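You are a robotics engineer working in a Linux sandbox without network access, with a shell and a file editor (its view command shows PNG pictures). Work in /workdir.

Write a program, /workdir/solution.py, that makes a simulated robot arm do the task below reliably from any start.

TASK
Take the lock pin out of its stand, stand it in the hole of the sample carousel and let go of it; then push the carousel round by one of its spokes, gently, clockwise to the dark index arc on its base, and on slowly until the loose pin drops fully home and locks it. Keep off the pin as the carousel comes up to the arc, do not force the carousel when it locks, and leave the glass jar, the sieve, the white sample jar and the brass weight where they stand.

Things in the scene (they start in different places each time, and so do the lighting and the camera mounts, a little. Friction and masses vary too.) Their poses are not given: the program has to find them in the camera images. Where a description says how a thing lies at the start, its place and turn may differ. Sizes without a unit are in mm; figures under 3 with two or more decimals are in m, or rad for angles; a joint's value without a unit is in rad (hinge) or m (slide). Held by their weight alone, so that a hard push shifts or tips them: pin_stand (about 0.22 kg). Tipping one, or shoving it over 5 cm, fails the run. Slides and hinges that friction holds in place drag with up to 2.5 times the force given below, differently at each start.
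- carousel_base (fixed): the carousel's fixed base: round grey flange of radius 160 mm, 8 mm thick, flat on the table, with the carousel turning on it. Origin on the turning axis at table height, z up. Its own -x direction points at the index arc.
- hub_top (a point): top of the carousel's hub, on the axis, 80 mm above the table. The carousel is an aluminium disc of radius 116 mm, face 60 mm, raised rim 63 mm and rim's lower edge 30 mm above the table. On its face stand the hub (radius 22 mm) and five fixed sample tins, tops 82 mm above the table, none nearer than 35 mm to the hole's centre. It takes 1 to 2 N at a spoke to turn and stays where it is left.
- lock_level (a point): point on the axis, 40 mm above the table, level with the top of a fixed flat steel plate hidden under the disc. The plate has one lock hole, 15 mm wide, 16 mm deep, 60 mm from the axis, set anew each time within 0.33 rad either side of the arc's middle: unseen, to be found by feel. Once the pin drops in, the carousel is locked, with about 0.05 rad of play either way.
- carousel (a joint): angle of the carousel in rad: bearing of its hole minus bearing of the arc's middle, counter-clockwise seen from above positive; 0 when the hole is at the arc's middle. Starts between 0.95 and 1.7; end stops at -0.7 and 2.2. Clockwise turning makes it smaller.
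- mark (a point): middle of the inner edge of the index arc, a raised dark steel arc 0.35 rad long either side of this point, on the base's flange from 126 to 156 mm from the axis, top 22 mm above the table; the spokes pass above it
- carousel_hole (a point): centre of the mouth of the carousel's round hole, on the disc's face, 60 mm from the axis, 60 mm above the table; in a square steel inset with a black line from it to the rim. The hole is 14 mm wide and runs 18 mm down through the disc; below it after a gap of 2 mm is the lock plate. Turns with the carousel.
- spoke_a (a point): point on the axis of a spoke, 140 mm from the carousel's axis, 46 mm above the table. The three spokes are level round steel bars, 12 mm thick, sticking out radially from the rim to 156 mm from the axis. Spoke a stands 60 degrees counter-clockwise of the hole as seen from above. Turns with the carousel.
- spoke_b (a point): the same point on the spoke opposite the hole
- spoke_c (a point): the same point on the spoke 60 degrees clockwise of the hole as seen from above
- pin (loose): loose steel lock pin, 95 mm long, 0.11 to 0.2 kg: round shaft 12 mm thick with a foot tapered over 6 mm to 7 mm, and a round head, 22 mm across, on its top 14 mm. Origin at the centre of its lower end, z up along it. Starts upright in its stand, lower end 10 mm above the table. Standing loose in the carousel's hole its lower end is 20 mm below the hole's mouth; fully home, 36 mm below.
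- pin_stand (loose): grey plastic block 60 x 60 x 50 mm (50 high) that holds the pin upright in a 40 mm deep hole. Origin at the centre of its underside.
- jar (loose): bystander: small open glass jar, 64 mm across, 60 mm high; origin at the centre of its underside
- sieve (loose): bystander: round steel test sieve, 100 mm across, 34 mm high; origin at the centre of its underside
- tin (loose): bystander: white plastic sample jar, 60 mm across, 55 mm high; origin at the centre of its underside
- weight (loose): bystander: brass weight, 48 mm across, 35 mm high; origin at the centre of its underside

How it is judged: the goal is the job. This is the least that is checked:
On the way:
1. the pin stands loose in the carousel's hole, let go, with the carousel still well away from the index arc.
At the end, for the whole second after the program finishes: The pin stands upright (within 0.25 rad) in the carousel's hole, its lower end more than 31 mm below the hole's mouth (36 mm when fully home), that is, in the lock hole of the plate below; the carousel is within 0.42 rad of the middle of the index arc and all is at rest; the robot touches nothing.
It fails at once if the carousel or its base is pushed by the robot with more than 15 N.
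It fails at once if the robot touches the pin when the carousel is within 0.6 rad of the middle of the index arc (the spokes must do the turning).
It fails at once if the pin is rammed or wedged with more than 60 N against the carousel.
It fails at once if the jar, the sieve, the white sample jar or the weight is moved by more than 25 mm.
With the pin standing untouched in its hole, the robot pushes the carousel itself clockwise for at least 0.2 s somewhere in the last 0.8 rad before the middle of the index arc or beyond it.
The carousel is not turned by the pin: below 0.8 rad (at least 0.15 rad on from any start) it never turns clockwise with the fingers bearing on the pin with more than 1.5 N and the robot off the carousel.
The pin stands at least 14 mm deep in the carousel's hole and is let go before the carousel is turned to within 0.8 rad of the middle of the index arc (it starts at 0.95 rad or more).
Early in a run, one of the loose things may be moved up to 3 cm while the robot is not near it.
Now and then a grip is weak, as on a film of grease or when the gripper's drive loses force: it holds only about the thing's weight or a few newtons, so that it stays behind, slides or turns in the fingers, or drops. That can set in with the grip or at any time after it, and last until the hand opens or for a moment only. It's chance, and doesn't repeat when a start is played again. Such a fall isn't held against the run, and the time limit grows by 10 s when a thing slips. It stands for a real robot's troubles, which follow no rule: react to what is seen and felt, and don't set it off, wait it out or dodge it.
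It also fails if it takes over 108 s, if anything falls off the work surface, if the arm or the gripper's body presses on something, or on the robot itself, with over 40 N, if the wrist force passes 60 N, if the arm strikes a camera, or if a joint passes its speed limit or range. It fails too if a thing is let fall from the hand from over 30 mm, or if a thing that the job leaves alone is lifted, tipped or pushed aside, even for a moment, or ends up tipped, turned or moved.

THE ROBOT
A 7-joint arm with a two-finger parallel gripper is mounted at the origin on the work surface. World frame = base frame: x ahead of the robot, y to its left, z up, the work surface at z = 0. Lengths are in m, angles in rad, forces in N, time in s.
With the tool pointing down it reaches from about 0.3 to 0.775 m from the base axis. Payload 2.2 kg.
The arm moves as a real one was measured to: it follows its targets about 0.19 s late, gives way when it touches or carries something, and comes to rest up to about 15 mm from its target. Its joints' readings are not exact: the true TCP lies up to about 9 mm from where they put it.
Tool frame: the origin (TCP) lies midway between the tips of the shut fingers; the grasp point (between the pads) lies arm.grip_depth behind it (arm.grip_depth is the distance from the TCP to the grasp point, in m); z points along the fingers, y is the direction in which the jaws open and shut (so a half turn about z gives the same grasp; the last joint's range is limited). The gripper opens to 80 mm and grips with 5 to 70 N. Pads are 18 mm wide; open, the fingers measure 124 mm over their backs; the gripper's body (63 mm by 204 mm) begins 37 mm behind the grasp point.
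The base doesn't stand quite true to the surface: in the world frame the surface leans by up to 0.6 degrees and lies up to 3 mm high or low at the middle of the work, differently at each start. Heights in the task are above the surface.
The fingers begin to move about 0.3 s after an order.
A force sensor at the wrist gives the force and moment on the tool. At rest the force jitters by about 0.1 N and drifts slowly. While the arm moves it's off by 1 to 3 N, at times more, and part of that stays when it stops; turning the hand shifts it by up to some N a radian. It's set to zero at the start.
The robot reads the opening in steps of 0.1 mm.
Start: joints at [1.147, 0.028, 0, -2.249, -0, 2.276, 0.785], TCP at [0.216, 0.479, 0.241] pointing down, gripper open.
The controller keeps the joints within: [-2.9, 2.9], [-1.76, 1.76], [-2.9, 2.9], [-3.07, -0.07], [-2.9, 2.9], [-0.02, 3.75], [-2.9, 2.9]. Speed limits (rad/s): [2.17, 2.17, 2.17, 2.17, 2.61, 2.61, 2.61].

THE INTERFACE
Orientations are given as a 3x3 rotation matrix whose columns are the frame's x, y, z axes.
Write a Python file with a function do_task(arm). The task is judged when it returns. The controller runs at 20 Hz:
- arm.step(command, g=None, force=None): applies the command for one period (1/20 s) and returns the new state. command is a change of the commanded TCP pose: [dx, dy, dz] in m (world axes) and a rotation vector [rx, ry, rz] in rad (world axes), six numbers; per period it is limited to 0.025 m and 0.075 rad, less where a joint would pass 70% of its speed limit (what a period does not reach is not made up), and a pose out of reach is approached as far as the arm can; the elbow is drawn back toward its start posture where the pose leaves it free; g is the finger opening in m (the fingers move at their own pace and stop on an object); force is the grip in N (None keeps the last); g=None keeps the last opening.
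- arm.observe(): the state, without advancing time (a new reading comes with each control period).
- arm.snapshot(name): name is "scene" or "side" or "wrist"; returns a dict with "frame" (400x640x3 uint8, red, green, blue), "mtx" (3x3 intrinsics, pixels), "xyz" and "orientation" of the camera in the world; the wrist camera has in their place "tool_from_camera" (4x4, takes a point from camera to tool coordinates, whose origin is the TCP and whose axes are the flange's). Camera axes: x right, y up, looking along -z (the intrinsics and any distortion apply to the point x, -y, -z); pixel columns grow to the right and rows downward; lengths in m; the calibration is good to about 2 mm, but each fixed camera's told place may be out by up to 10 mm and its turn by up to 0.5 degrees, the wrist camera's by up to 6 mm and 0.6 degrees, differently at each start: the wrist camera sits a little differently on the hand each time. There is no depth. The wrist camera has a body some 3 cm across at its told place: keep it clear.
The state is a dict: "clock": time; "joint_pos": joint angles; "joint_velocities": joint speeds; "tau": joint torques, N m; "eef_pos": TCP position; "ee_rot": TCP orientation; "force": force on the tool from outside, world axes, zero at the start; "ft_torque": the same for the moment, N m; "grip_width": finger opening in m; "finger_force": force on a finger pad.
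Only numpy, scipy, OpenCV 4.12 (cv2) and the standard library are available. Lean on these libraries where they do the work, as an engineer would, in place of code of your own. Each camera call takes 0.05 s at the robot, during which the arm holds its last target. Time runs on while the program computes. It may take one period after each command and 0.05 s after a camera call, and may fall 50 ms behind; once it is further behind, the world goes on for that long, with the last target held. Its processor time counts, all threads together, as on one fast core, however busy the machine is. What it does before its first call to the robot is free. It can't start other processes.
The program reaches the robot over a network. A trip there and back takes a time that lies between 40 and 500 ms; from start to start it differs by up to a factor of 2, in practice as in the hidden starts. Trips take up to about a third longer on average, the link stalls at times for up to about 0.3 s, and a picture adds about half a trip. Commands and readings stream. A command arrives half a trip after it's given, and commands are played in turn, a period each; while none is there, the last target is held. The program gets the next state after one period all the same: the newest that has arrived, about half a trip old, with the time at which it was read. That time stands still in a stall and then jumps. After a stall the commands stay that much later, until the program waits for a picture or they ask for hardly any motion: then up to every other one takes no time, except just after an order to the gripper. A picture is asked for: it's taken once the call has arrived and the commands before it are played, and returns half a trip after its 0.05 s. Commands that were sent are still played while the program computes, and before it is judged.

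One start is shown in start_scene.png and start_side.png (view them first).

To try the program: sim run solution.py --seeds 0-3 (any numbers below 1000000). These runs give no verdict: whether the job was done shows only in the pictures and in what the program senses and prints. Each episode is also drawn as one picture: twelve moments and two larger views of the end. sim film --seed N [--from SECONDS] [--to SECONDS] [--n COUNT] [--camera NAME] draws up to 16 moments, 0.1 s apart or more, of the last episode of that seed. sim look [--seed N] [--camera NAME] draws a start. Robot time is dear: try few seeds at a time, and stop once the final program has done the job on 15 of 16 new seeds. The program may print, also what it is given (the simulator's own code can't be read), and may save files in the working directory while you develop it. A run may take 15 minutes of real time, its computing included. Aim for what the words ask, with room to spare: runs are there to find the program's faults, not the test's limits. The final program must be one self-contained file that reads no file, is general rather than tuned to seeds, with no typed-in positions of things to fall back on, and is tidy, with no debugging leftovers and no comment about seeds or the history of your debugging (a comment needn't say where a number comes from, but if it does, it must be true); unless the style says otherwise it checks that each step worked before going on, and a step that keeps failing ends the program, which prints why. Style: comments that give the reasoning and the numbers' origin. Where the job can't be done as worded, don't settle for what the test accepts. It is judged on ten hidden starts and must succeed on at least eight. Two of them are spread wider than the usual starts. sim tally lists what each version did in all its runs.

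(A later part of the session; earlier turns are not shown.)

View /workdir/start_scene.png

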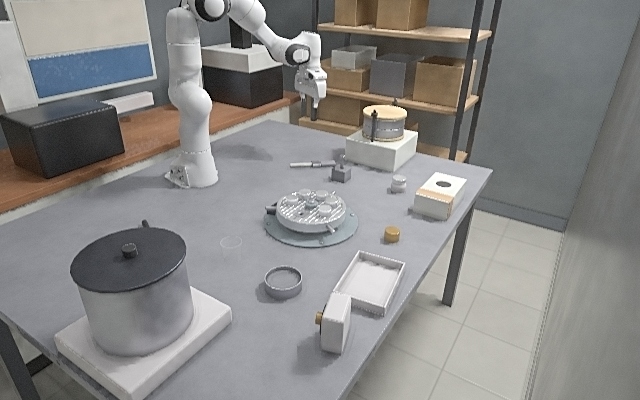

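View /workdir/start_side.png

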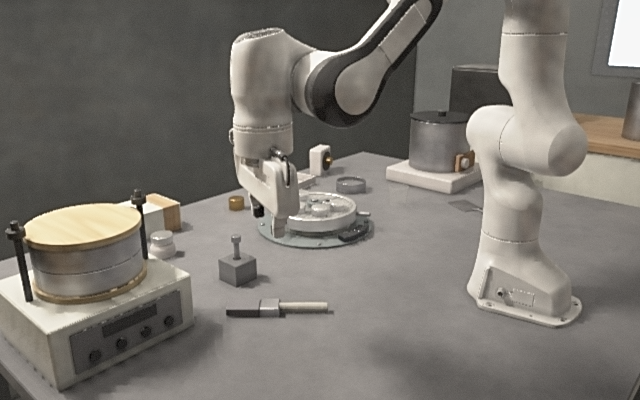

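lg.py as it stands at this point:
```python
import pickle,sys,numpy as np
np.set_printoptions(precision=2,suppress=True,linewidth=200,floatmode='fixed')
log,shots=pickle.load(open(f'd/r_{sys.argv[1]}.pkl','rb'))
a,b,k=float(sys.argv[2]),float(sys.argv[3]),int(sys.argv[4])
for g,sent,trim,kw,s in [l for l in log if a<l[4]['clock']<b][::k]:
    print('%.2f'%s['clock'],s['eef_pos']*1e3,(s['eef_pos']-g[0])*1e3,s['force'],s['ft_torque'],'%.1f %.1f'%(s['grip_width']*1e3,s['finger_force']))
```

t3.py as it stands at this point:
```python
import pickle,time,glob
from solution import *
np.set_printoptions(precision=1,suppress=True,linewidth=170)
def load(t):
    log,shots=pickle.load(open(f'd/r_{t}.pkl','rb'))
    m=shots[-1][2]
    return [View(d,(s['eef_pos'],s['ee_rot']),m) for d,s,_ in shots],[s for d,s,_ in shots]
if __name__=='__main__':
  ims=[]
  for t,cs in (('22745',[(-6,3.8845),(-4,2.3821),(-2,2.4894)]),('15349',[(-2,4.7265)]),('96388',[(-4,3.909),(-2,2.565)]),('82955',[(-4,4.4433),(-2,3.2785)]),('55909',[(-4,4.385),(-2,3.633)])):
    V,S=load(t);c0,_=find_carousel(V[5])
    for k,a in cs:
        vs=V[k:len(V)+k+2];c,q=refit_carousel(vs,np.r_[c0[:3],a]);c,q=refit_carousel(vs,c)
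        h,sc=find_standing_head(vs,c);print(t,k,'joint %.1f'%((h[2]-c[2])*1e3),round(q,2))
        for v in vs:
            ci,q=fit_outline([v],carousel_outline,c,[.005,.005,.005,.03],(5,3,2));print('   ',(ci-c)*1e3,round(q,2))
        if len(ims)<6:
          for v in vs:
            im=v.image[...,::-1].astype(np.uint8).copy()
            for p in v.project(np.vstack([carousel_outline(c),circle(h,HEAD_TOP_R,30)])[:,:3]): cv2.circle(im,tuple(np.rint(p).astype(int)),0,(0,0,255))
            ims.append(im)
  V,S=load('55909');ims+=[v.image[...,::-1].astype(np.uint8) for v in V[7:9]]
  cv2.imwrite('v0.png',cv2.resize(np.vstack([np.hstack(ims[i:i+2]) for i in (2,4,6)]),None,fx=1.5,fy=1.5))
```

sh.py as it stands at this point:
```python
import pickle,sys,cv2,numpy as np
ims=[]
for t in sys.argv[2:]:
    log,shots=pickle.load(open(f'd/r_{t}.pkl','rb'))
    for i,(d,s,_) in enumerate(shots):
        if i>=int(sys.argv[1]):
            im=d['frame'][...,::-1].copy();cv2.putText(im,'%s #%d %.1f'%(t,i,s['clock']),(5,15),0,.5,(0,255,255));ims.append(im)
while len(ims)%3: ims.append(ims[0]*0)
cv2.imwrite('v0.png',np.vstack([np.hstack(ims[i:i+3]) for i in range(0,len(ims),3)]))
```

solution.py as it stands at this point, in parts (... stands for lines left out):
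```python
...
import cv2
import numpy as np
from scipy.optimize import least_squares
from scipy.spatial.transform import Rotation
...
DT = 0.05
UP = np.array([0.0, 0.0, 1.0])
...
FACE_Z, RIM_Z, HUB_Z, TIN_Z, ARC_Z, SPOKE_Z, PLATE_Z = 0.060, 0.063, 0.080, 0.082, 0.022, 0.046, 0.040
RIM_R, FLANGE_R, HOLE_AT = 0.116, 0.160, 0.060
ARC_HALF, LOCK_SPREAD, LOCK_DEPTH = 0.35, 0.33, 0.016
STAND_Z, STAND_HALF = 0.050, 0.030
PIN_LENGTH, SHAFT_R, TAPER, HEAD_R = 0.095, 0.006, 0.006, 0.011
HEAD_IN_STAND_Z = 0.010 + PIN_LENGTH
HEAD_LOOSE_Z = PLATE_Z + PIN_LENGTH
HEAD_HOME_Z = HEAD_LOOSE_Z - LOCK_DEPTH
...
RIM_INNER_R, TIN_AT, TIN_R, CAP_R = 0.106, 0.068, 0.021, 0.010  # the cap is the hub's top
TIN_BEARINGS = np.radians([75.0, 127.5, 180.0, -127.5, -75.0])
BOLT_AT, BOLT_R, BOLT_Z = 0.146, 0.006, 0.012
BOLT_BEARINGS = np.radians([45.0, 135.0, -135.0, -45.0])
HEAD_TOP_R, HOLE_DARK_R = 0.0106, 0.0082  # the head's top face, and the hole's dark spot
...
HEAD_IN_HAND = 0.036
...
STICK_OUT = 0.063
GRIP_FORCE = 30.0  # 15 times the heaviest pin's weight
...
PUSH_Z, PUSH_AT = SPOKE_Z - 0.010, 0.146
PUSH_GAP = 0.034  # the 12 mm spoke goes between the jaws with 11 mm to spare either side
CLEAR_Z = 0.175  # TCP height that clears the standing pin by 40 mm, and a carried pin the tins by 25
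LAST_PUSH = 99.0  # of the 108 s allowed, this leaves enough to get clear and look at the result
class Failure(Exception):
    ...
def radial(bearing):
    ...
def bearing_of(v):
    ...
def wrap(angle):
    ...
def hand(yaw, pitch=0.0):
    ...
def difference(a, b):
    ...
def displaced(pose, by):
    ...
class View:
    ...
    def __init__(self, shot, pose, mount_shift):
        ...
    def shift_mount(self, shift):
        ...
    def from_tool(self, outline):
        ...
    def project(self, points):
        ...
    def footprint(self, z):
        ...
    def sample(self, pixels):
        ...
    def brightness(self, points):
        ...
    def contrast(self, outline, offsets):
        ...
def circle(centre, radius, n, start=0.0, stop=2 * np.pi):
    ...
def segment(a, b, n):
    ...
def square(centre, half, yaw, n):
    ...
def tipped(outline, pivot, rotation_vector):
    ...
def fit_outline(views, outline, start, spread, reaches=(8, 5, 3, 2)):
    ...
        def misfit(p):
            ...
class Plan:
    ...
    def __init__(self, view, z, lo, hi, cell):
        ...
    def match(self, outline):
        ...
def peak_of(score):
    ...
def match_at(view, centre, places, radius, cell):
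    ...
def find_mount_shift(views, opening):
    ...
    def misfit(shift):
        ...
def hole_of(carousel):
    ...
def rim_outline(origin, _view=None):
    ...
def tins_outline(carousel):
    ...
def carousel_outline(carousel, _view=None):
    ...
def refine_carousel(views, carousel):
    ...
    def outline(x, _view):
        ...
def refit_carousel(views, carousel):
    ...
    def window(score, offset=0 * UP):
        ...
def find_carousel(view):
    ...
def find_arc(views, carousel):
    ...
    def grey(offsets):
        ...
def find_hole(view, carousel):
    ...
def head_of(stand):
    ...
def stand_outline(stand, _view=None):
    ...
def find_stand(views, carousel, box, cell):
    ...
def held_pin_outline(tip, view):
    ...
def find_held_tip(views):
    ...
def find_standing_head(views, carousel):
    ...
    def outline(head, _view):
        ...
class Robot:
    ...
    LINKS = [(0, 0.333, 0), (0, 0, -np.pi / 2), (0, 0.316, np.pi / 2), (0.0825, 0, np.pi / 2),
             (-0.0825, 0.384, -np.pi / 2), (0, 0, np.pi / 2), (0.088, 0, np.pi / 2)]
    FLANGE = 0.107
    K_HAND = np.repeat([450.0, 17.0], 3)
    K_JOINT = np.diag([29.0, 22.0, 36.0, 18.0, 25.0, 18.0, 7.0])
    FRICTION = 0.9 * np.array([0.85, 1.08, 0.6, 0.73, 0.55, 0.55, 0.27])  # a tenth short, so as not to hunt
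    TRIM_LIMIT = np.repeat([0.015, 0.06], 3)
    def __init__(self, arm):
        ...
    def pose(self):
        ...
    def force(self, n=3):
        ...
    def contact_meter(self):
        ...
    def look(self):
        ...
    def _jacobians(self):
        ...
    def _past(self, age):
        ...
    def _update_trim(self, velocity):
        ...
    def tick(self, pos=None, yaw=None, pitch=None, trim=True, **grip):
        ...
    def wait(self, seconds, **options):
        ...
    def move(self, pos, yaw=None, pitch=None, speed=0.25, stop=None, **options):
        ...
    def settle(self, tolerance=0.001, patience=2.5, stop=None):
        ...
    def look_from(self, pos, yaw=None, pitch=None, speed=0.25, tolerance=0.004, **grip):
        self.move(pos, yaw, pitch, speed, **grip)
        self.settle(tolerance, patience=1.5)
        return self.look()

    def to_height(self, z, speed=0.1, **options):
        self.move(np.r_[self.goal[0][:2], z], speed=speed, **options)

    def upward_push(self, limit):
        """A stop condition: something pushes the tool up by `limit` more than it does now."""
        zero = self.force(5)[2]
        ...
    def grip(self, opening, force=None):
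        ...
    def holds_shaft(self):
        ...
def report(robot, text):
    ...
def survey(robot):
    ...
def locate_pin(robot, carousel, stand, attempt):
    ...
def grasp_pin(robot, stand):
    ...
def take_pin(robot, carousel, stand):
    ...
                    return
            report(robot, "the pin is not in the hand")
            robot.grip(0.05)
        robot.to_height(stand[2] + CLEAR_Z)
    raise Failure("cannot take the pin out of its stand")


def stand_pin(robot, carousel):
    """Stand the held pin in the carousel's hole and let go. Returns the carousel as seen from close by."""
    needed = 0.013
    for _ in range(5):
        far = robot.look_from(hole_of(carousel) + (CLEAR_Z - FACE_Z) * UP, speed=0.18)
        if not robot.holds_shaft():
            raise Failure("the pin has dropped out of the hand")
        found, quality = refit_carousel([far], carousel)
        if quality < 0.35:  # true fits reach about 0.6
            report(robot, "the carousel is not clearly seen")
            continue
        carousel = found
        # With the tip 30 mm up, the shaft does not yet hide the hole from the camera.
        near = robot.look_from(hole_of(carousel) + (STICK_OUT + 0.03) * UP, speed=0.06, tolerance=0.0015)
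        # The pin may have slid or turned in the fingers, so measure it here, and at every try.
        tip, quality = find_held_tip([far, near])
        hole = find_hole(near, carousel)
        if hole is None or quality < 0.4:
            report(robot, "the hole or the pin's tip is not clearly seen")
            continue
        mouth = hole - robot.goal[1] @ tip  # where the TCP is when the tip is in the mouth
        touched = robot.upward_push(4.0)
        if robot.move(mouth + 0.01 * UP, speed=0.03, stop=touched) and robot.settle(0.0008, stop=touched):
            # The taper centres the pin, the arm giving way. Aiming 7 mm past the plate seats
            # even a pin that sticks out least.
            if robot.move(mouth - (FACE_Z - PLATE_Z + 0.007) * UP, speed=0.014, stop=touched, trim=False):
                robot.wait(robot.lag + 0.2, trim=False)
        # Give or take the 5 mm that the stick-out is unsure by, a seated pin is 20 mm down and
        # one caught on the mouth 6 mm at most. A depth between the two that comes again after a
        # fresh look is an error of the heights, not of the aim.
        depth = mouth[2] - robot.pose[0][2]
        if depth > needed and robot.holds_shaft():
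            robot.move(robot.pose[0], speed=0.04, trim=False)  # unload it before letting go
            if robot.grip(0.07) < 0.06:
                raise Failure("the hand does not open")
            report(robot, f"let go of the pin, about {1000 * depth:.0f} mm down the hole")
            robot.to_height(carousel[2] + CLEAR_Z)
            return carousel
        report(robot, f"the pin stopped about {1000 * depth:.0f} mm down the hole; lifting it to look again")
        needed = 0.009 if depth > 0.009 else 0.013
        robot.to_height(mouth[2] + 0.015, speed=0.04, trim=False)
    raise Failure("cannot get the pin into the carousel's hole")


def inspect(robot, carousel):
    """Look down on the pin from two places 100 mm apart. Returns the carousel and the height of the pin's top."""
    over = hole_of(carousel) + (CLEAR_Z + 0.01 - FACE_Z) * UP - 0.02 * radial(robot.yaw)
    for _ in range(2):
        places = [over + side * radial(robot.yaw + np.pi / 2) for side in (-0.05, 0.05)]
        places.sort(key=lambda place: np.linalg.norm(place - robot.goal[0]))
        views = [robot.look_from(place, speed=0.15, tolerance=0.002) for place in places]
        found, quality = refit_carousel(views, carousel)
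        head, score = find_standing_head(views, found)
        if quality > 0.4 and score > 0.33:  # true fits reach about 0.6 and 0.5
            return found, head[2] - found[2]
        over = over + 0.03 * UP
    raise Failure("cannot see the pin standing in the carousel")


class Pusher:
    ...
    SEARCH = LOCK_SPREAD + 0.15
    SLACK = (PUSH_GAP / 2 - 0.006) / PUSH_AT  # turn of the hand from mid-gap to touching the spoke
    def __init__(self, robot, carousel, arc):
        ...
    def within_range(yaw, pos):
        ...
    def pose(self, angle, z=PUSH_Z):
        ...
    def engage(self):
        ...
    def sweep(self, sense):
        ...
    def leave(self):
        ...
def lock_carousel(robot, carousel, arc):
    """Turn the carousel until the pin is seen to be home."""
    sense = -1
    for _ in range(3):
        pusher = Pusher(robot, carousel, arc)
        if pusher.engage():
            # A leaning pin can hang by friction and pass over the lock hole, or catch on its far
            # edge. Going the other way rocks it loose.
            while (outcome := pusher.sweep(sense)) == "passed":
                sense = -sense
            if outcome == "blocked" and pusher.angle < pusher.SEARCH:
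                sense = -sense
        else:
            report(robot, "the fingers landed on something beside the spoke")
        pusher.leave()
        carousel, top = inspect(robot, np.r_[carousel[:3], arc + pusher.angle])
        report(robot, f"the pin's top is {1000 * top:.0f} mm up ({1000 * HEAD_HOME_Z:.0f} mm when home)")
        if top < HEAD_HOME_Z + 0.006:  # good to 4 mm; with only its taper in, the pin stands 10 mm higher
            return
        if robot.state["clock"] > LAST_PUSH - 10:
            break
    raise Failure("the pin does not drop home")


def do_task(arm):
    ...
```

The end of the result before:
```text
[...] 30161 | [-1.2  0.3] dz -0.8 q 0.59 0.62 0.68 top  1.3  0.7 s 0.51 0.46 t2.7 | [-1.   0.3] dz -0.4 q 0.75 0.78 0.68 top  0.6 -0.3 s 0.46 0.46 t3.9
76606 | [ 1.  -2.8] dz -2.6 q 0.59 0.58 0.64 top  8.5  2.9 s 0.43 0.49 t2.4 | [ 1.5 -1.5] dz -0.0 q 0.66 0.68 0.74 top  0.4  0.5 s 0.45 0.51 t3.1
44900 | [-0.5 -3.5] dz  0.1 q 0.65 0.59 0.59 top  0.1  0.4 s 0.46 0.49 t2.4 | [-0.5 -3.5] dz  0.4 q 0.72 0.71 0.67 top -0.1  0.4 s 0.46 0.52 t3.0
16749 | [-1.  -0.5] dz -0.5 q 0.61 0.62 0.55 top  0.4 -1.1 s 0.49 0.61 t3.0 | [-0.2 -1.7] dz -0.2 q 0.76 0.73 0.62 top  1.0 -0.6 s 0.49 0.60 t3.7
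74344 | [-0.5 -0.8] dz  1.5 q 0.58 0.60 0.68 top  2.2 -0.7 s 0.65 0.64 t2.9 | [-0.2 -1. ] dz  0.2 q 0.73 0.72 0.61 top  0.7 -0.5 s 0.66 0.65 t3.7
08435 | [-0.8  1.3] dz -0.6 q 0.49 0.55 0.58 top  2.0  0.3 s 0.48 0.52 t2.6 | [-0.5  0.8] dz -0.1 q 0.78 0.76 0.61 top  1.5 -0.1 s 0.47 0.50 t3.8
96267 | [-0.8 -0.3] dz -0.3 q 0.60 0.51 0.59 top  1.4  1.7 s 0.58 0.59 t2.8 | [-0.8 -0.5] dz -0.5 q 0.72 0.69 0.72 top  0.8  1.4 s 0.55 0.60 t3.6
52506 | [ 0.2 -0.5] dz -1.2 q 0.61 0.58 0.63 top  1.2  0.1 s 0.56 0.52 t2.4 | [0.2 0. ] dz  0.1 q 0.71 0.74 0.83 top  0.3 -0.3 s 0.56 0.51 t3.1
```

```bash
cd /workdir; python3 lg.py 44900 24.5 32.5 4; python3 - <<'E'
from t3 import *
V,S=load('44900')
for s in S[9:11]: print(s['clock'],s['eef_pos']*1e3,s['joint_velocities']*1e3)
E
cat > fault.py <<'E'
_n={'l':0,'h':0}
_lp,_fh=locate_pin,find_hole
def locate_pin(*a):
    r=_lp(*a);_n['l']+=1
    if r is not None and _n['l']==1: _n['side']=r[1]>0; r=r+np.array([0,0,.009 if _n['side'] else -.013,0,0,0])
    return r
def find_hole(*a):
    r=_fh(*a);_n['h']+=1
    return r+np.array([.009,0,0] if _n['side'] else [0,.005,0]) if _n['h']==1 else r
E
cat solution.py rec.py fault.py > run.py; sim run run.py --seeds 15,18 | grep -v drawn | sed 's/np.float..//g;s/array//g'
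```

```text
24.52 [566.41 -49.75 168.23] [ 0.65 -3.65 -2.10] [ 0.81 -1.52 -1.13] [ 0.05 -0.02 -0.04] 11.2 30.0
24.73 [566.56 -48.36 168.36] [ 0.80 -2.26 -1.96] [ 0.95 -1.60 -1.10] [ 0.05 -0.01 -0.06] 11.2 30.0
25.42 [566.71 -45.80 168.13] [1.44 0.45 3.44] [ 1.33 -1.66 -1.05] [ 0.01 -0.00 -0.06] 11.2 30.0
25.62 [566.56 -45.82 168.01] [ 2.24  0.70 14.27] [ 1.23 -1.68 -1.06] [ 0.03 -0.03 -0.06] 11.2 30.0
25.82 [564.79 -45.63 164.26] [ 0.75  0.96 13.70] [ 1.04 -1.81 -0.46] [ 0.04 -0.01 -0.05] 11.2 30.0
26.03 [562.83 -46.21 154.36] [-1.21  0.38  3.79] [ 0.94 -1.81 -0.71] [ 0.03  0.00 -0.06] 11.2 30.0
26.23 [562.62 -46.57 150.09] [-1.42  0.02 -0.47] [ 0.87 -1.76 -1.42] [ 0.02  0.01 -0.07] 11.2 30.0
26.76 [562.84 -47.13 150.14] [-1.19 -0.41  0.29] [ 1.26 -1.74 -0.80] [ 0.05 -0.01 -0.05] 11.2 30.0
26.97 [562.86 -47.11 150.15] [-1.04  0.48  5.29] [ 1.29 -1.74 -0.74] [ 0.06 -0.01 -0.08] 11.2 30.0
27.16 [563.35 -46.50 149.99] [-0.41  2.09 10.85] [ 1.14 -1.79 -0.44] [ 0.08 -0.01 -0.07] 11.2 30.0
27.36 [563.69 -47.75 146.39] [ 0.07  1.84 12.96] [ 1.00 -2.03 -0.62] [ 0.05 -0.04 -0.07] 11.2 30.0
27.57 [563.50 -48.92 139.72] [-0.05  1.17  9.16] [ 0.96 -1.25 -1.06] [ 0.05 -0.02 -0.06] 11.2 30.0
27.76 [563.50 -49.47 134.28] [-0.04  0.62  3.71] [ 0.99 -1.52 -0.84] [ 0.05 -0.01 -0.06] 11.2 30.0
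27.96 [563.46 -49.59 131.35] [-0.08  0.50  0.78] [ 0.93 -2.14 -0.95] [ 0.06 -0.03 -0.07] 11.2 30.0
28.17 [563.59 -49.34 131.25] [0.04 0.75 0.69] [ 1.03 -1.90 -0.74] [ 0.04 -0.02 -0.06] 11.2 30.0
28.36 [563.67 -49.39 131.30] [0.13 0.70 0.73] [ 1.22 -2.00 -0.80] [ 0.05 -0.01 -0.07] 11.2 30.0
28.56 [563.74 -49.50 131.33] [0.19 0.59 0.77] [ 1.05 -2.01 -0.74] [ 0.05 -0.02 -0.07] 11.2 30.0
28.76 [563.73 -49.61 131.34] [0.19 0.48 0.77] [ 0.97 -2.12 -0.60] [ 0.05 -0.01 -0.09] 11.2 30.0
28.96 [563.68 -50.06 131.33] [0.14 0.03 0.76] [ 1.12 -1.90 -1.04] [ 0.04 -0.02 -0.06] 11.2 30.0
29.16 [563.63 -50.46 131.32] [ 0.09 -0.37  1.10] [ 1.01 -2.03 -1.00] [ 0.05 -0.01 -0.07] 11.2 30.0
29.37 [563.58 -50.80 131.25] [ 0.04 -0.71  3.48] [ 0.89 -2.12 -1.01] [ 0.05 -0.01 -0.07] 11.2 30.0
29.56 [563.59 -50.80 130.71] [ 0.05 -0.71  5.73] [ 0.87 -1.94 -0.92] [ 0.04 -0.01 -0.07] 11.2 30.0
29.76 [563.51 -50.66 128.41] [-0.04 -0.57  6.22] [ 0.95 -2.27 -0.96] [ 0.06 -0.01 -0.08] 11.2 30.0
29.96 [563.45 -50.57 125.29] [-0.09 -0.48  5.89] [ 0.79 -1.53 -0.74] [ 0.05 -0.05 -0.06] 11.2 30.0
30.16 [563.51 -50.45 122.39] [-0.04 -0.36  5.78] [ 0.99 -1.89 -0.53] [ 0.06 -0.03 -0.06] 11.2 30.0
30.36 [563.54 -50.35 119.65] [-0.00 -0.26  5.84] [ 1.10 -1.88 -0.56] [ 0.06 -0.02 -0.07] 11.2 30.0
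30.56 [563.53 -50.29 116.90] [-0.01 -0.20  5.88] [ 0.80 -2.07 -0.95] [ 0.05 -0.02 -0.05] 11.2 30.0
30.76 [563.55 -50.04 114.22] [0.00 0.05 5.99] [ 0.75 -1.40 -0.13] [ 0.14  0.03 -0.06] 11.2 30.0
30.96 [563.49 -49.45 111.90] [-0.05  0.64  6.46] [ 0.86 -2.02 -0.31] [ 0.09 -0.01 -0.07] 11.2 30.0
31.16 [563.42 -49.46 108.79] [-0.12  0.63  6.15] [ 0.49 -1.17 -0.70] [ 0.08 -0.01 -0.05] 11.2 30.0
31.37 [563.38 -49.45 105.71] [-0.16  0.64  5.87] [ 1.07 -1.73 -0.55] [ 0.06 -0.00 -0.05] 11.2 30.0
31.56 [563.34 -49.44 103.05] [-0.20  0.65  5.99] [ 1.14 -1.71 -0.36] [ 0.06 -0.01 -0.06] 11.2 30.0
31.76 [563.26 -49.44 100.28] [-0.28  0.65  5.92] [ 0.91 -1.63 -0.49] [ 0.05 -0.03 -0.04] 11.2 30.0
31.96 [563.55 -49.42  99.58] [0.00 0.67 6.01] [ 0.29 -1.54  1.83] [ 0.09  0.15 -0.06] 11.2 30.0
32.17 [563.73 -49.44  99.57] [0.19 0.65 6.00] [ 0.11 -1.46  2.86] [ 0.08  0.22 -0.05] 11.2 30.0
32.36 [563.72 -49.43  99.53] [0.18 0.65 5.97] [ 0.08 -1.56  2.89] [ 0.08  0.22 -0.04] 11.2 30.0
25.05 [566.7 -46.2 168.1] [-15.2   0.   24.7   1.1   0.6  -0.6   0.3]
26.6583 [562.8 -47.1 150.1] [ -0.3  -0.1   2.5   0.1 -62.2   1.2  63.2]
seed 15: ran (57.83 s, 2.9 s of it while the program computed)
  peaks (forces smoothed over 0.04 s; joint_speed as a share of its limit): {'wrist_N': 5.77, 'joint_speed': 0.26}
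  printed:
      9.1 s  found the stand, and the carousel 1.31 rad from the arc
           locate_pin [ 0.514   0.2906  0.0007  0.3432  0.0003 -0.0002]
     22.6 s  the pin is out of its stand
           find_held_tip (([0.0009, 0.0001, 0.063 ]), (0.78125))
           find_hole [-0.0002 -0.0015  0.    ]
     32.8 s  the pin stopped about -4 mm down the hole; lifting it to look again
           find_held_tip (([0.0007, 0.0001, 0.063 ]), (0.8229166666666666))
           find_hole [-0.0002 -0.001   0.    ]
     43.8 s  let go of the pin, about 15 mm down the hole
           find_standing_head (([ 0.5842, -0.0412,  0.1097]), (0.28548065))
           find_standing_head (([ 0.5664, -0.0641,  0.1198]), (0.28472313))
     55.4 s  giving up: cannot see the pin standing in the carousel
    TAG 44900
seed 18: ran (81.35 s, 3.04 s of it while the program computed)
  peaks (forces smoothed over 0.04 s; joint_speed as a share of its limit): {'wrist_N': 6.09, 'joint_speed': 0.26}
  printed:
      8.8 s  found the stand, and the carousel 1.30 rad from the arc
           locate_pin [ 0.4451 -0.3019  0.004   0.6111 -0.0005  0.0006]
     17.3 s  touched something 3 mm above the grasp
     23.3 s  the pin is out of its stand
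           find_held_tip (([-0.0025, -0.0009,  0.063 ]), (0.7083333333333334))
           find_hole [-0.0008  0.0003  0.    ]
     32.9 s  the pin stopped about 7 mm down the hole; lifting it to look again
           find_held_tip (([-0.0026, -0.001 ,  0.063 ]), (0.7083333333333334))
           find_hole [ 0.     -0.0005  0.    ]
     45.2 s  let go of the pin, about 26 mm down the hole
           find_standing_head (([ 0.5517, -0.046 ,  0.1399]), (0.4493439))
     51.1 s  the pin's top is 137 mm up (135 mm when on the plate)
     72.4 s  push blocked at -0.02 rad with 4.7 N
           find_standing_head (([0.5401, 0.0379, 0.1231]), (0.522237))
     79.1 s  the pin's top is 119 mm up (119 mm when home)
     79.1 s  done: the pin is home and the carousel locked
    TAG 08435
2 run
```

```bash
cd /workdir; python3 sh.py 9 44900; python3 lg.py 44900 39.5 46 4
```

View /workdir/v0.png

```text
39.55 [563.17 -48.34 130.84] [0.26 0.21 6.07] [ 1.15 -1.63 -0.58] [ 0.05 -0.02 -0.06] 11.2 30.6
39.75 [563.05 -48.23 128.93] [0.13 0.32 6.96] [ 0.91 -1.64 -0.78] [ 0.04 -0.02 -0.06] 11.2 30.6
39.95 [562.98 -48.13 125.82] [0.06 0.42 6.64] [ 0.86 -2.09 -0.69] [ 0.07 -0.03 -0.06] 11.2 30.6
40.15 [563.00 -48.12 122.84] [0.08 0.43 6.45] [ 1.24 -1.97 -0.52] [ 0.06 -0.03 -0.09] 11.2 30.6
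40.35 [563.02 -48.13 120.09] [0.10 0.42 6.50] [ 1.14 -2.09 -1.02] [ 0.05  0.00 -0.06] 11.2 30.6
40.55 [563.30 -48.24 117.70] [0.39 0.31 6.90] [ 1.10 -2.32 -0.70] [ 0.05 -0.06 -0.06] 11.2 30.7
40.76 [563.32 -48.20 114.80] [0.41 0.35 6.79] [ 1.25 -1.96 -0.84] [ 0.05 -0.04 -0.06] 11.2 30.7
40.95 [563.34 -48.20 112.08] [0.42 0.35 6.87] [ 1.90 -2.00 -0.60] [ 0.05 -0.06 -0.07] 11.2 30.7
41.15 [563.33 -48.17 109.31] [0.42 0.37 6.88] [ 1.56 -1.98 -0.82] [ 0.04 -0.05 -0.06] 11.2 30.7
41.35 [563.33 -48.19 106.57] [0.42 0.36 6.94] [ 1.55 -1.80 -0.41] [ 0.05 -0.07 -0.06] 11.2 30.7
41.55 [563.56 -48.22 105.17] [0.64 0.33 8.33] [ 0.49 -1.60  1.29] [ 0.08  0.10 -0.06] 11.2 30.3
41.75 [563.70 -48.20 105.11] [ 0.78  0.35 10.98] [ 0.31 -1.70  2.64] [ 0.07  0.17 -0.05] 11.2 30.1
41.95 [564.01 -48.19 105.05] [ 1.08  0.35 11.46] [-0.05 -1.77  4.24] [ 0.08  0.29 -0.04] 11.2 30.1
42.15 [564.27 -48.17 104.99] [0.85 0.20 5.79] [-0.52 -1.69  5.49] [ 0.09  0.39 -0.04] 11.2 30.1
42.35 [564.32 -48.20 105.02] [ 0.41 -0.00  0.20] [-0.58 -1.66  4.87] [ 0.09  0.39 -0.05] 11.2 30.1
42.54 [564.03 -48.17 105.20] [0.11 0.02 0.14] [-0.00 -2.02  1.13] [-0.06  0.23 -0.05] 11.2 30.2
42.75 [564.09 -48.05 105.55] [0.17 0.13 0.49] [ 0.67 -1.53 -0.78] [ 0.04 -0.02 -0.06] 11.2 30.6
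42.95 [564.32 -48.00 105.77] [0.39 0.18 0.70] [ 1.05 -1.41 -0.75] [ 0.08 -0.07 -0.06] 11.9 1.1
43.15 [564.33 -47.99 105.78] [0.41 0.20 0.72] [ 0.95 -1.79 -0.78] [-0.04 -0.02 -0.05] 29.4 0.7
43.34 [564.32 -48.00 105.78] [0.40 0.19 0.72] [ 0.88 -1.93 -0.82] [-0.08 -0.02 -0.05] 48.5 0.7
43.55 [564.32 -48.00 105.78] [0.40 0.19 0.72] [ 0.92 -1.88 -0.75] [-0.07 -0.01 -0.06] 67.9 0.7
43.75 [564.32 -47.99 105.77] [0.40 0.20 0.71] [ 0.93 -2.06 -0.73] [-0.08 -0.01 -0.05] 69.9 0.7
43.95 [564.33 -47.99 105.79] [ 0.40  0.20 -3.60] [ 0.93 -1.98 -0.94] [-0.10 -0.01 -0.07] 70.0 0.7
44.16 [564.32 -47.99 105.79] [  0.40   0.19 -20.90] [ 0.88 -1.85 -0.84] [-0.08 -0.01 -0.05] 70.0 0.7
44.35 [564.69 -48.01 108.03] [  0.77   0.18 -37.89] [ 1.00 -1.66 -1.44] [-0.10 -0.01 -0.07] 70.0 0.7
44.55 [565.30 -48.01 121.97] [  1.38   0.17 -42.69] [ 1.35 -2.94 -0.61] [-0.05 -0.02 -0.07] 70.0 0.6
44.76 [565.17 -47.90 145.61] [  1.25   0.29 -26.73] [ 1.52 -1.52  0.38] [ 0.02 -0.02 -0.06] 70.0 0.0
44.95 [564.02 -47.76 166.22] [ 2.94  7.43 -7.54] [ 1.20 -2.15  0.23] [ 0.05  0.01 -0.08] 70.0 0.0
45.16 [563.27 -47.75 176.77] [10.71 28.43 -1.24] [ 1.19 -1.53  0.83] [ 0.07  0.01 -0.08] 70.0 0.0
45.35 [562.26 -52.70 177.04] [16.81 40.97 -4.51] [ 0.86 -1.54  0.12] [ 0.12 -0.05 -0.07] 70.0 0.0
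45.55 [556.56 -73.70 178.53] [12.70 23.91 -3.82] [ 0.96 -1.40 -0.26] [ 0.04 -0.02 -0.05] 70.0 0.0
45.75 [548.84 -95.57 182.95] [4.99 2.04 0.60] [ 1.29 -2.69 -0.16] [-0.03  0.02 -0.06] 70.0 0.0
45.95 [ 545.63 -100.17  185.26] [ 1.78 -2.56  2.91] [ 1.49 -1.43  0.45] [ 0.09 -0.00 -0.07] 70.0 0.0
```

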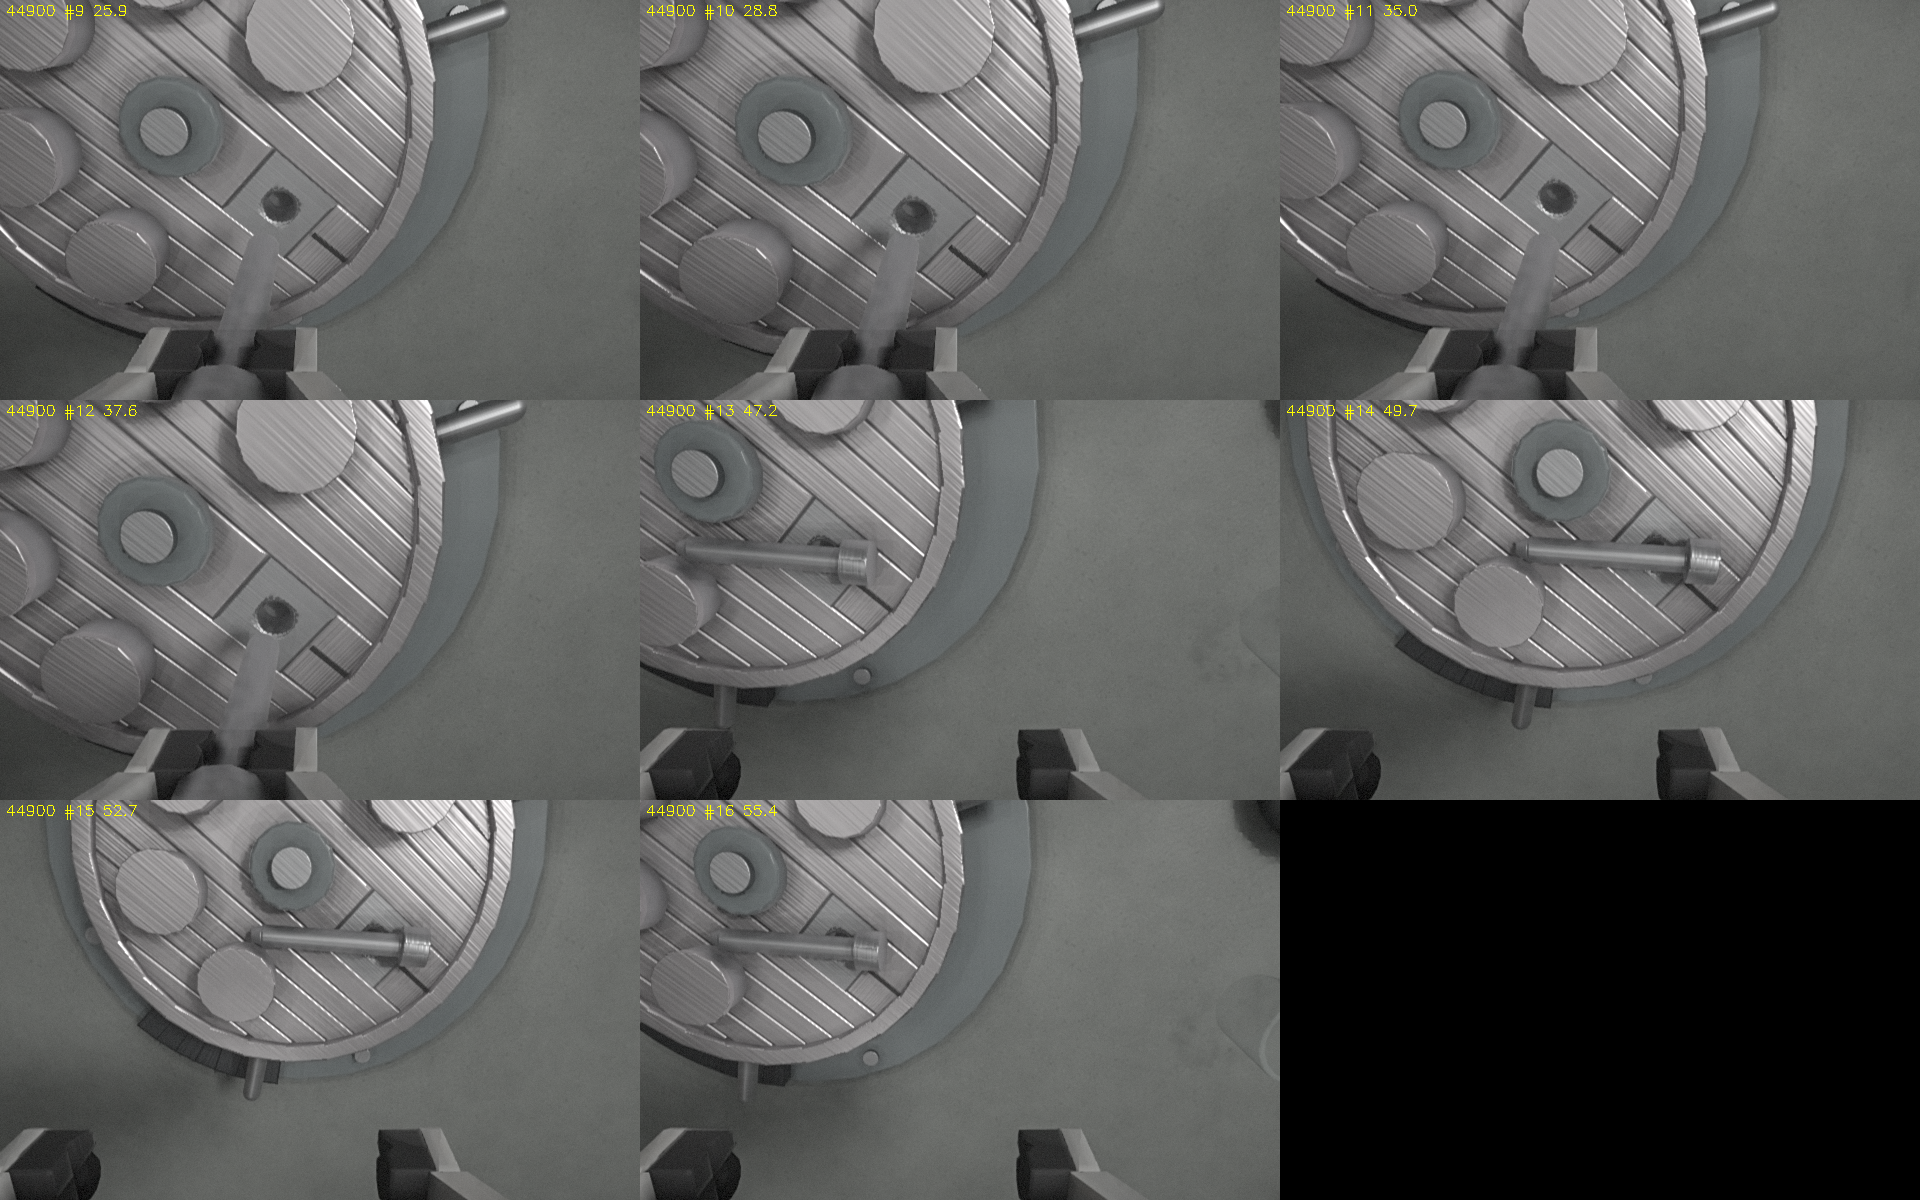

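```bash
cd /workdir; sim film --seed 15 --from 42.6 --to 44.9 --n 12 --camera wrist; python3 lg.py 44900 42.5 43.4 1
```

```text
picture: /workdir/pics/part_2_15.png
42.54 [564.03 -48.17 105.20] [0.11 0.02 0.14] [-0.00 -2.02  1.13] [-0.06  0.23 -0.05] 11.2 30.2
42.60 [563.85 -48.15 105.24] [-0.07  0.04  0.18] [ 0.23 -1.51 -0.05] [-0.00  0.13 -0.05] 11.2 30.2
42.66 [563.87 -48.11 105.33] [-0.05  0.07  0.27] [ 0.72 -1.39 -0.94] [ 0.04 -0.01 -0.07] 11.2 30.6
42.70 [563.96 -48.09 105.41] [0.03 0.09 0.35] [ 0.74 -1.27 -0.78] [ 0.03 -0.02 -0.06] 11.2 30.6
42.75 [564.09 -48.05 105.55] [0.17 0.13 0.49] [ 0.67 -1.53 -0.78] [ 0.04 -0.02 -0.06] 11.2 30.6
42.80 [564.19 -48.05 105.64] [0.27 0.13 0.58] [ 0.79 -1.34 -0.73] [ 0.04 -0.02 -0.06] 11.2 30.6
42.84 [564.26 -48.05 105.71] [0.33 0.14 0.64] [ 0.87 -1.46 -0.80] [ 0.05 -0.02 -0.03] 11.2 30.6
42.90 [564.32 -48.02 105.77] [0.40 0.17 0.71] [ 0.91 -1.41 -0.74] [ 0.04 -0.03 -0.04] 11.2 30.6
42.95 [564.32 -48.00 105.77] [0.39 0.18 0.70] [ 1.05 -1.41 -0.75] [ 0.08 -0.07 -0.06] 11.9 1.1
43.00 [564.33 -47.99 105.78] [0.41 0.19 0.72] [ 0.85 -1.75 -0.60] [-0.03 -0.03 -0.04] 15.2 0.6
43.05 [564.32 -47.99 105.77] [0.40 0.20 0.70] [ 0.86 -1.63 -0.74] [ 0.00 -0.02 -0.04] 19.6 0.7
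43.10 [564.32 -47.99 105.78] [0.40 0.20 0.72] [ 0.82 -1.76 -0.90] [-0.02 -0.02 -0.06] 24.4 0.7
43.15 [564.33 -47.99 105.78] [0.41 0.20 0.72] [ 0.95 -1.79 -0.78] [-0.04 -0.02 -0.05] 29.4 0.7
43.20 [564.33 -48.00 105.78] [0.41 0.18 0.72] [ 0.91 -1.74 -0.82] [-0.03 -0.03 -0.06] 34.3 0.7
43.26 [564.33 -48.00 105.78] [0.40 0.18 0.71] [ 0.87 -1.92 -0.84] [-0.06  0.00 -0.06] 40.2 0.7
43.30 [564.32 -48.00 105.78] [0.40 0.19 0.72] [ 0.84 -1.85 -0.90] [-0.06 -0.01 -0.05] 44.3 0.7
43.34 [564.32 -48.00 105.78] [0.40 0.19 0.72] [ 0.88 -1.93 -0.82] [-0.08 -0.02 -0.05] 48.5 0.7
```

View /workdir/pics/part_2_15.png

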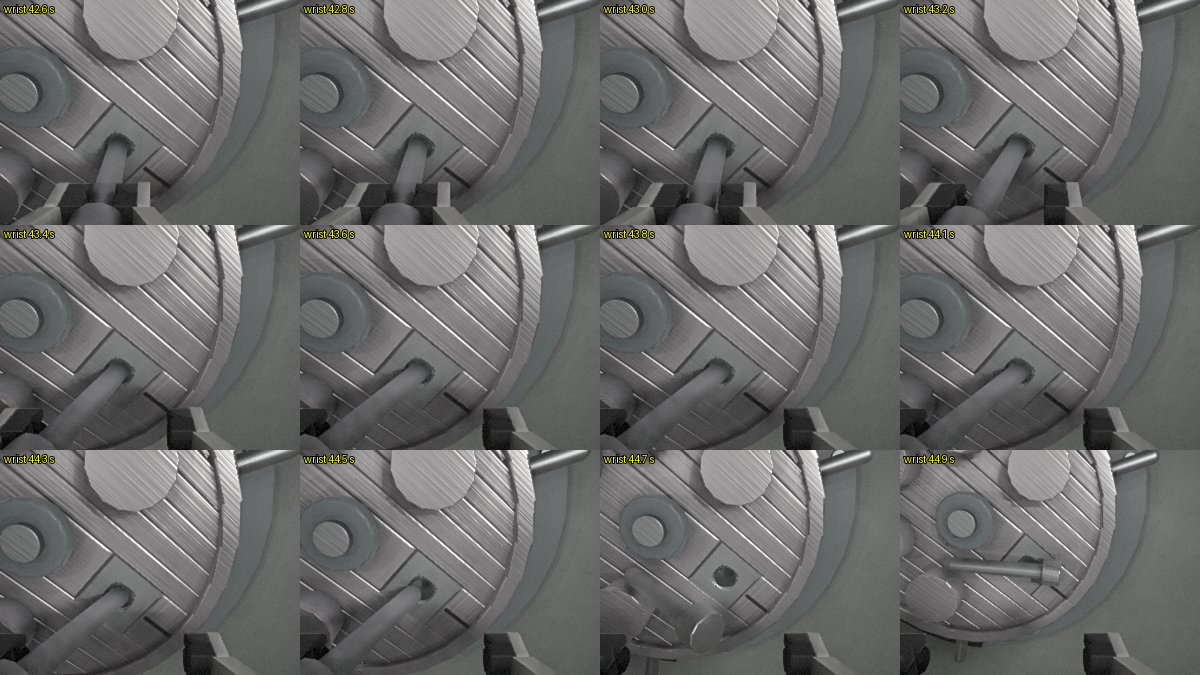

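```bash
cd /workdir; python3 - <<'E'
s=open('solution.py').read()
s=s.replace('''            robot.move(robot.pose[0], speed=0.04, trim=False)  # unload it before letting go
            if robot.grip(0.07) < 0.06:
                raise Failure("the hand does not open")
''','''            release_pin(robot, hole[2] - FACE_Z + HEAD_LOOSE_Z)
''')
s=s.replace('''def stand_pin(''','''def release_pin(robot, head_z):
    """Let go of the seated pin, whose top is at head_z."""
    robot.move(robot.pose[0], speed=0.04, trim=False)  # unload it first
    # If the pin has slid, its head sits on the pads, and an opening finger would take it along
    # and lever the pin out. So only loosen the grip, slide the pads down the shaft, and then open.
    robot.grip(2 * SHAFT_R + 0.004)
    z = min(head_z - HEAD_IN_HAND, robot.pose[0][2] - 0.002)
    for _ in range(3):
        touched = robot.upward_push(3.5)  # the palm on the head
        robot.to_height(z, speed=0.02, stop=touched)
        robot.settle(0.0015, patience=0.8, stop=touched)
        if robot.grip(0.08) > 0.07 and robot.state["finger_force"] < 0.2:
            return
        report(robot, "the pin still leans on a finger")
        robot.grip(2 * SHAFT_R + 0.004)
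        z -= 0.004
    raise Failure("cannot get the fingers free of the pin")


def stand_pin(''')
s=s.replace('''        self.settle(tolerance, patience=1.5)
        return self.look()
''','''        self.settle(tolerance, patience=1.5)
        # Picture and joint reading are some 0.05 s apart: at 0.02 rad/s, that is half a millimetre at most.
        for _ in range(3):
            view = self.look()
            if abs(np.array(self.state["joint_velocities"])).max() < 0.02:
                break
            self.wait(0.2, trim=False)
        return view
''')
s=s.replace("if quality > 0.4 and score > 0.33:  # true fits reach about 0.6 and 0.5","if quality > 0.4 and score > 0.35:  # true fits reach about 0.7 and 0.5; with no pin the score is under 0.3")
s=s.replace("if quality < 0.35:  # true fits reach about 0.6","if quality < 0.4:  # true fits reach about 0.7")
s=s.replace("# good to 4 mm; with only its taper in, the pin stands 10 mm higher","# good to about 2 mm; with only its taper in, the pin stands 10 mm higher")
s=s.replace("HEAD_HOME_Z + 0.006:","HEAD_HOME_Z + 0.005:")
open('solution.py','w').write(s)
E
cat > fault.py <<'E'
_lp=locate_pin
def locate_pin(*a):
    r=_lp(*a)
    return r if r is None else r+np.array([0,0,.009,0,0,0])
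E
cat solution.py rec.py fault.py > run.py; sim run run.py --seeds 15,17,19 | grep -v drawn | sed 's/np.float..//g;s/array//g'
```

```text
seed 15: ran (81.13 s, 2.43 s of it while the program computed)
  peaks (forces smoothed over 0.04 s; joint_speed as a share of its limit): {'wrist_N': 5.91, 'joint_speed': 0.26}
  printed:
      9.1 s  found the stand, and the carousel 1.31 rad from the arc
           locate_pin [ 0.5138  0.2915  0.0024  0.3522  0.0003 -0.0004]
     21.2 s  the pads caught the head's edge; going lower
     27.1 s  the pin is out of its stand
           find_held_tip (([ 0.0004, -0.0006,  0.063 ]), (0.75))
           find_hole [-0.0002 -0.002   0.    ]
     43.4 s  let go of the pin, about 20 mm down the hole
           find_standing_head (([ 0.5627, -0.0488,  0.1332]), (0.47971493))
     49.5 s  the pin's top is 136 mm up (135 mm when on the plate)
     72.2 s  push blocked at -0.15 rad with 4.2 N
           find_standing_head (([0.562 , 0.0408, 0.1161]), (0.5307029))
     78.8 s  the pin's top is 119 mm up (119 mm when home)
     78.8 s  done: the pin is home and the carousel locked
    TAG 44900
seed 17: ran (77.33 s, 2.18 s of it while the program computed)
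  peaks (forces smoothed over 0.04 s; joint_speed as a share of its limit): {'wrist_N': 5.98, 'joint_speed': 0.35}
  printed:
      8.5 s  found the stand, and the carousel 1.51 rad from the arc
           locate_pin [ 0.4819  0.2729  0.0069  0.9534 -0.0008 -0.0004]
     18.6 s  the pads caught the head's edge; going lower
     24.9 s  the pin is out of its stand
           find_held_tip (([-0.0004, -0.0004,  0.063 ]), (0.8958333333333334))
           find_hole [-0.0005 -0.0008  0.    ]
     40.2 s  let go of the pin, about 17 mm down the hole
           find_standing_head (([ 0.5818, -0.0209,  0.138 ]), (0.62351197))
     45.9 s  the pin's top is 136 mm up (135 mm when on the plate)
     67.8 s  push blocked at 0.01 rad with 4.8 N
           find_standing_head (([0.5352, 0.0563, 0.1207]), (0.6423639))
     75.1 s  the pin's top is 118 mm up (119 mm when home)
     75.1 s  done: the pin is home and the carousel locked
    TAG 74344
seed 19: ran (78.49 s, 2.58 s of it while the program computed)
  peaks (forces smoothed over 0.04 s; joint_speed as a share of its limit): {'wrist_N': 7.32, 'joint_speed': 0.44}
  printed:
      8.9 s  found the stand, and the carousel 1.19 rad from the arc
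           locate_pin [ 0.4315 -0.2398  0.0012 -0.0529 -0.0014  0.0004]
     17.7 s  the pads caught the head's edge; going lower
     24.5 s  the pin is out of its stand
           find_held_tip (([0.0012, 0.0005, 0.063 ]), (0.8958333333333334))
           find_hole [-0.0005 -0.0008  0.    ]
     41.6 s  let go of the pin, about 17 mm down the hole
           find_standing_head (([0.542 , 0.0088, 0.1381]), (0.56678236))
     47.8 s  the pin's top is 137 mm up (135 mm when on the plate)
     69.7 s  push blocked at -0.04 rad with 5.3 N
           find_standing_head (([0.5398, 0.0868, 0.121 ]), (0.57817376))
     76.0 s  the pin's top is 120 mm up (119 mm when home)
     76.0 s  done: the pin is home and the carousel locked
    TAG 96267
3 run
```

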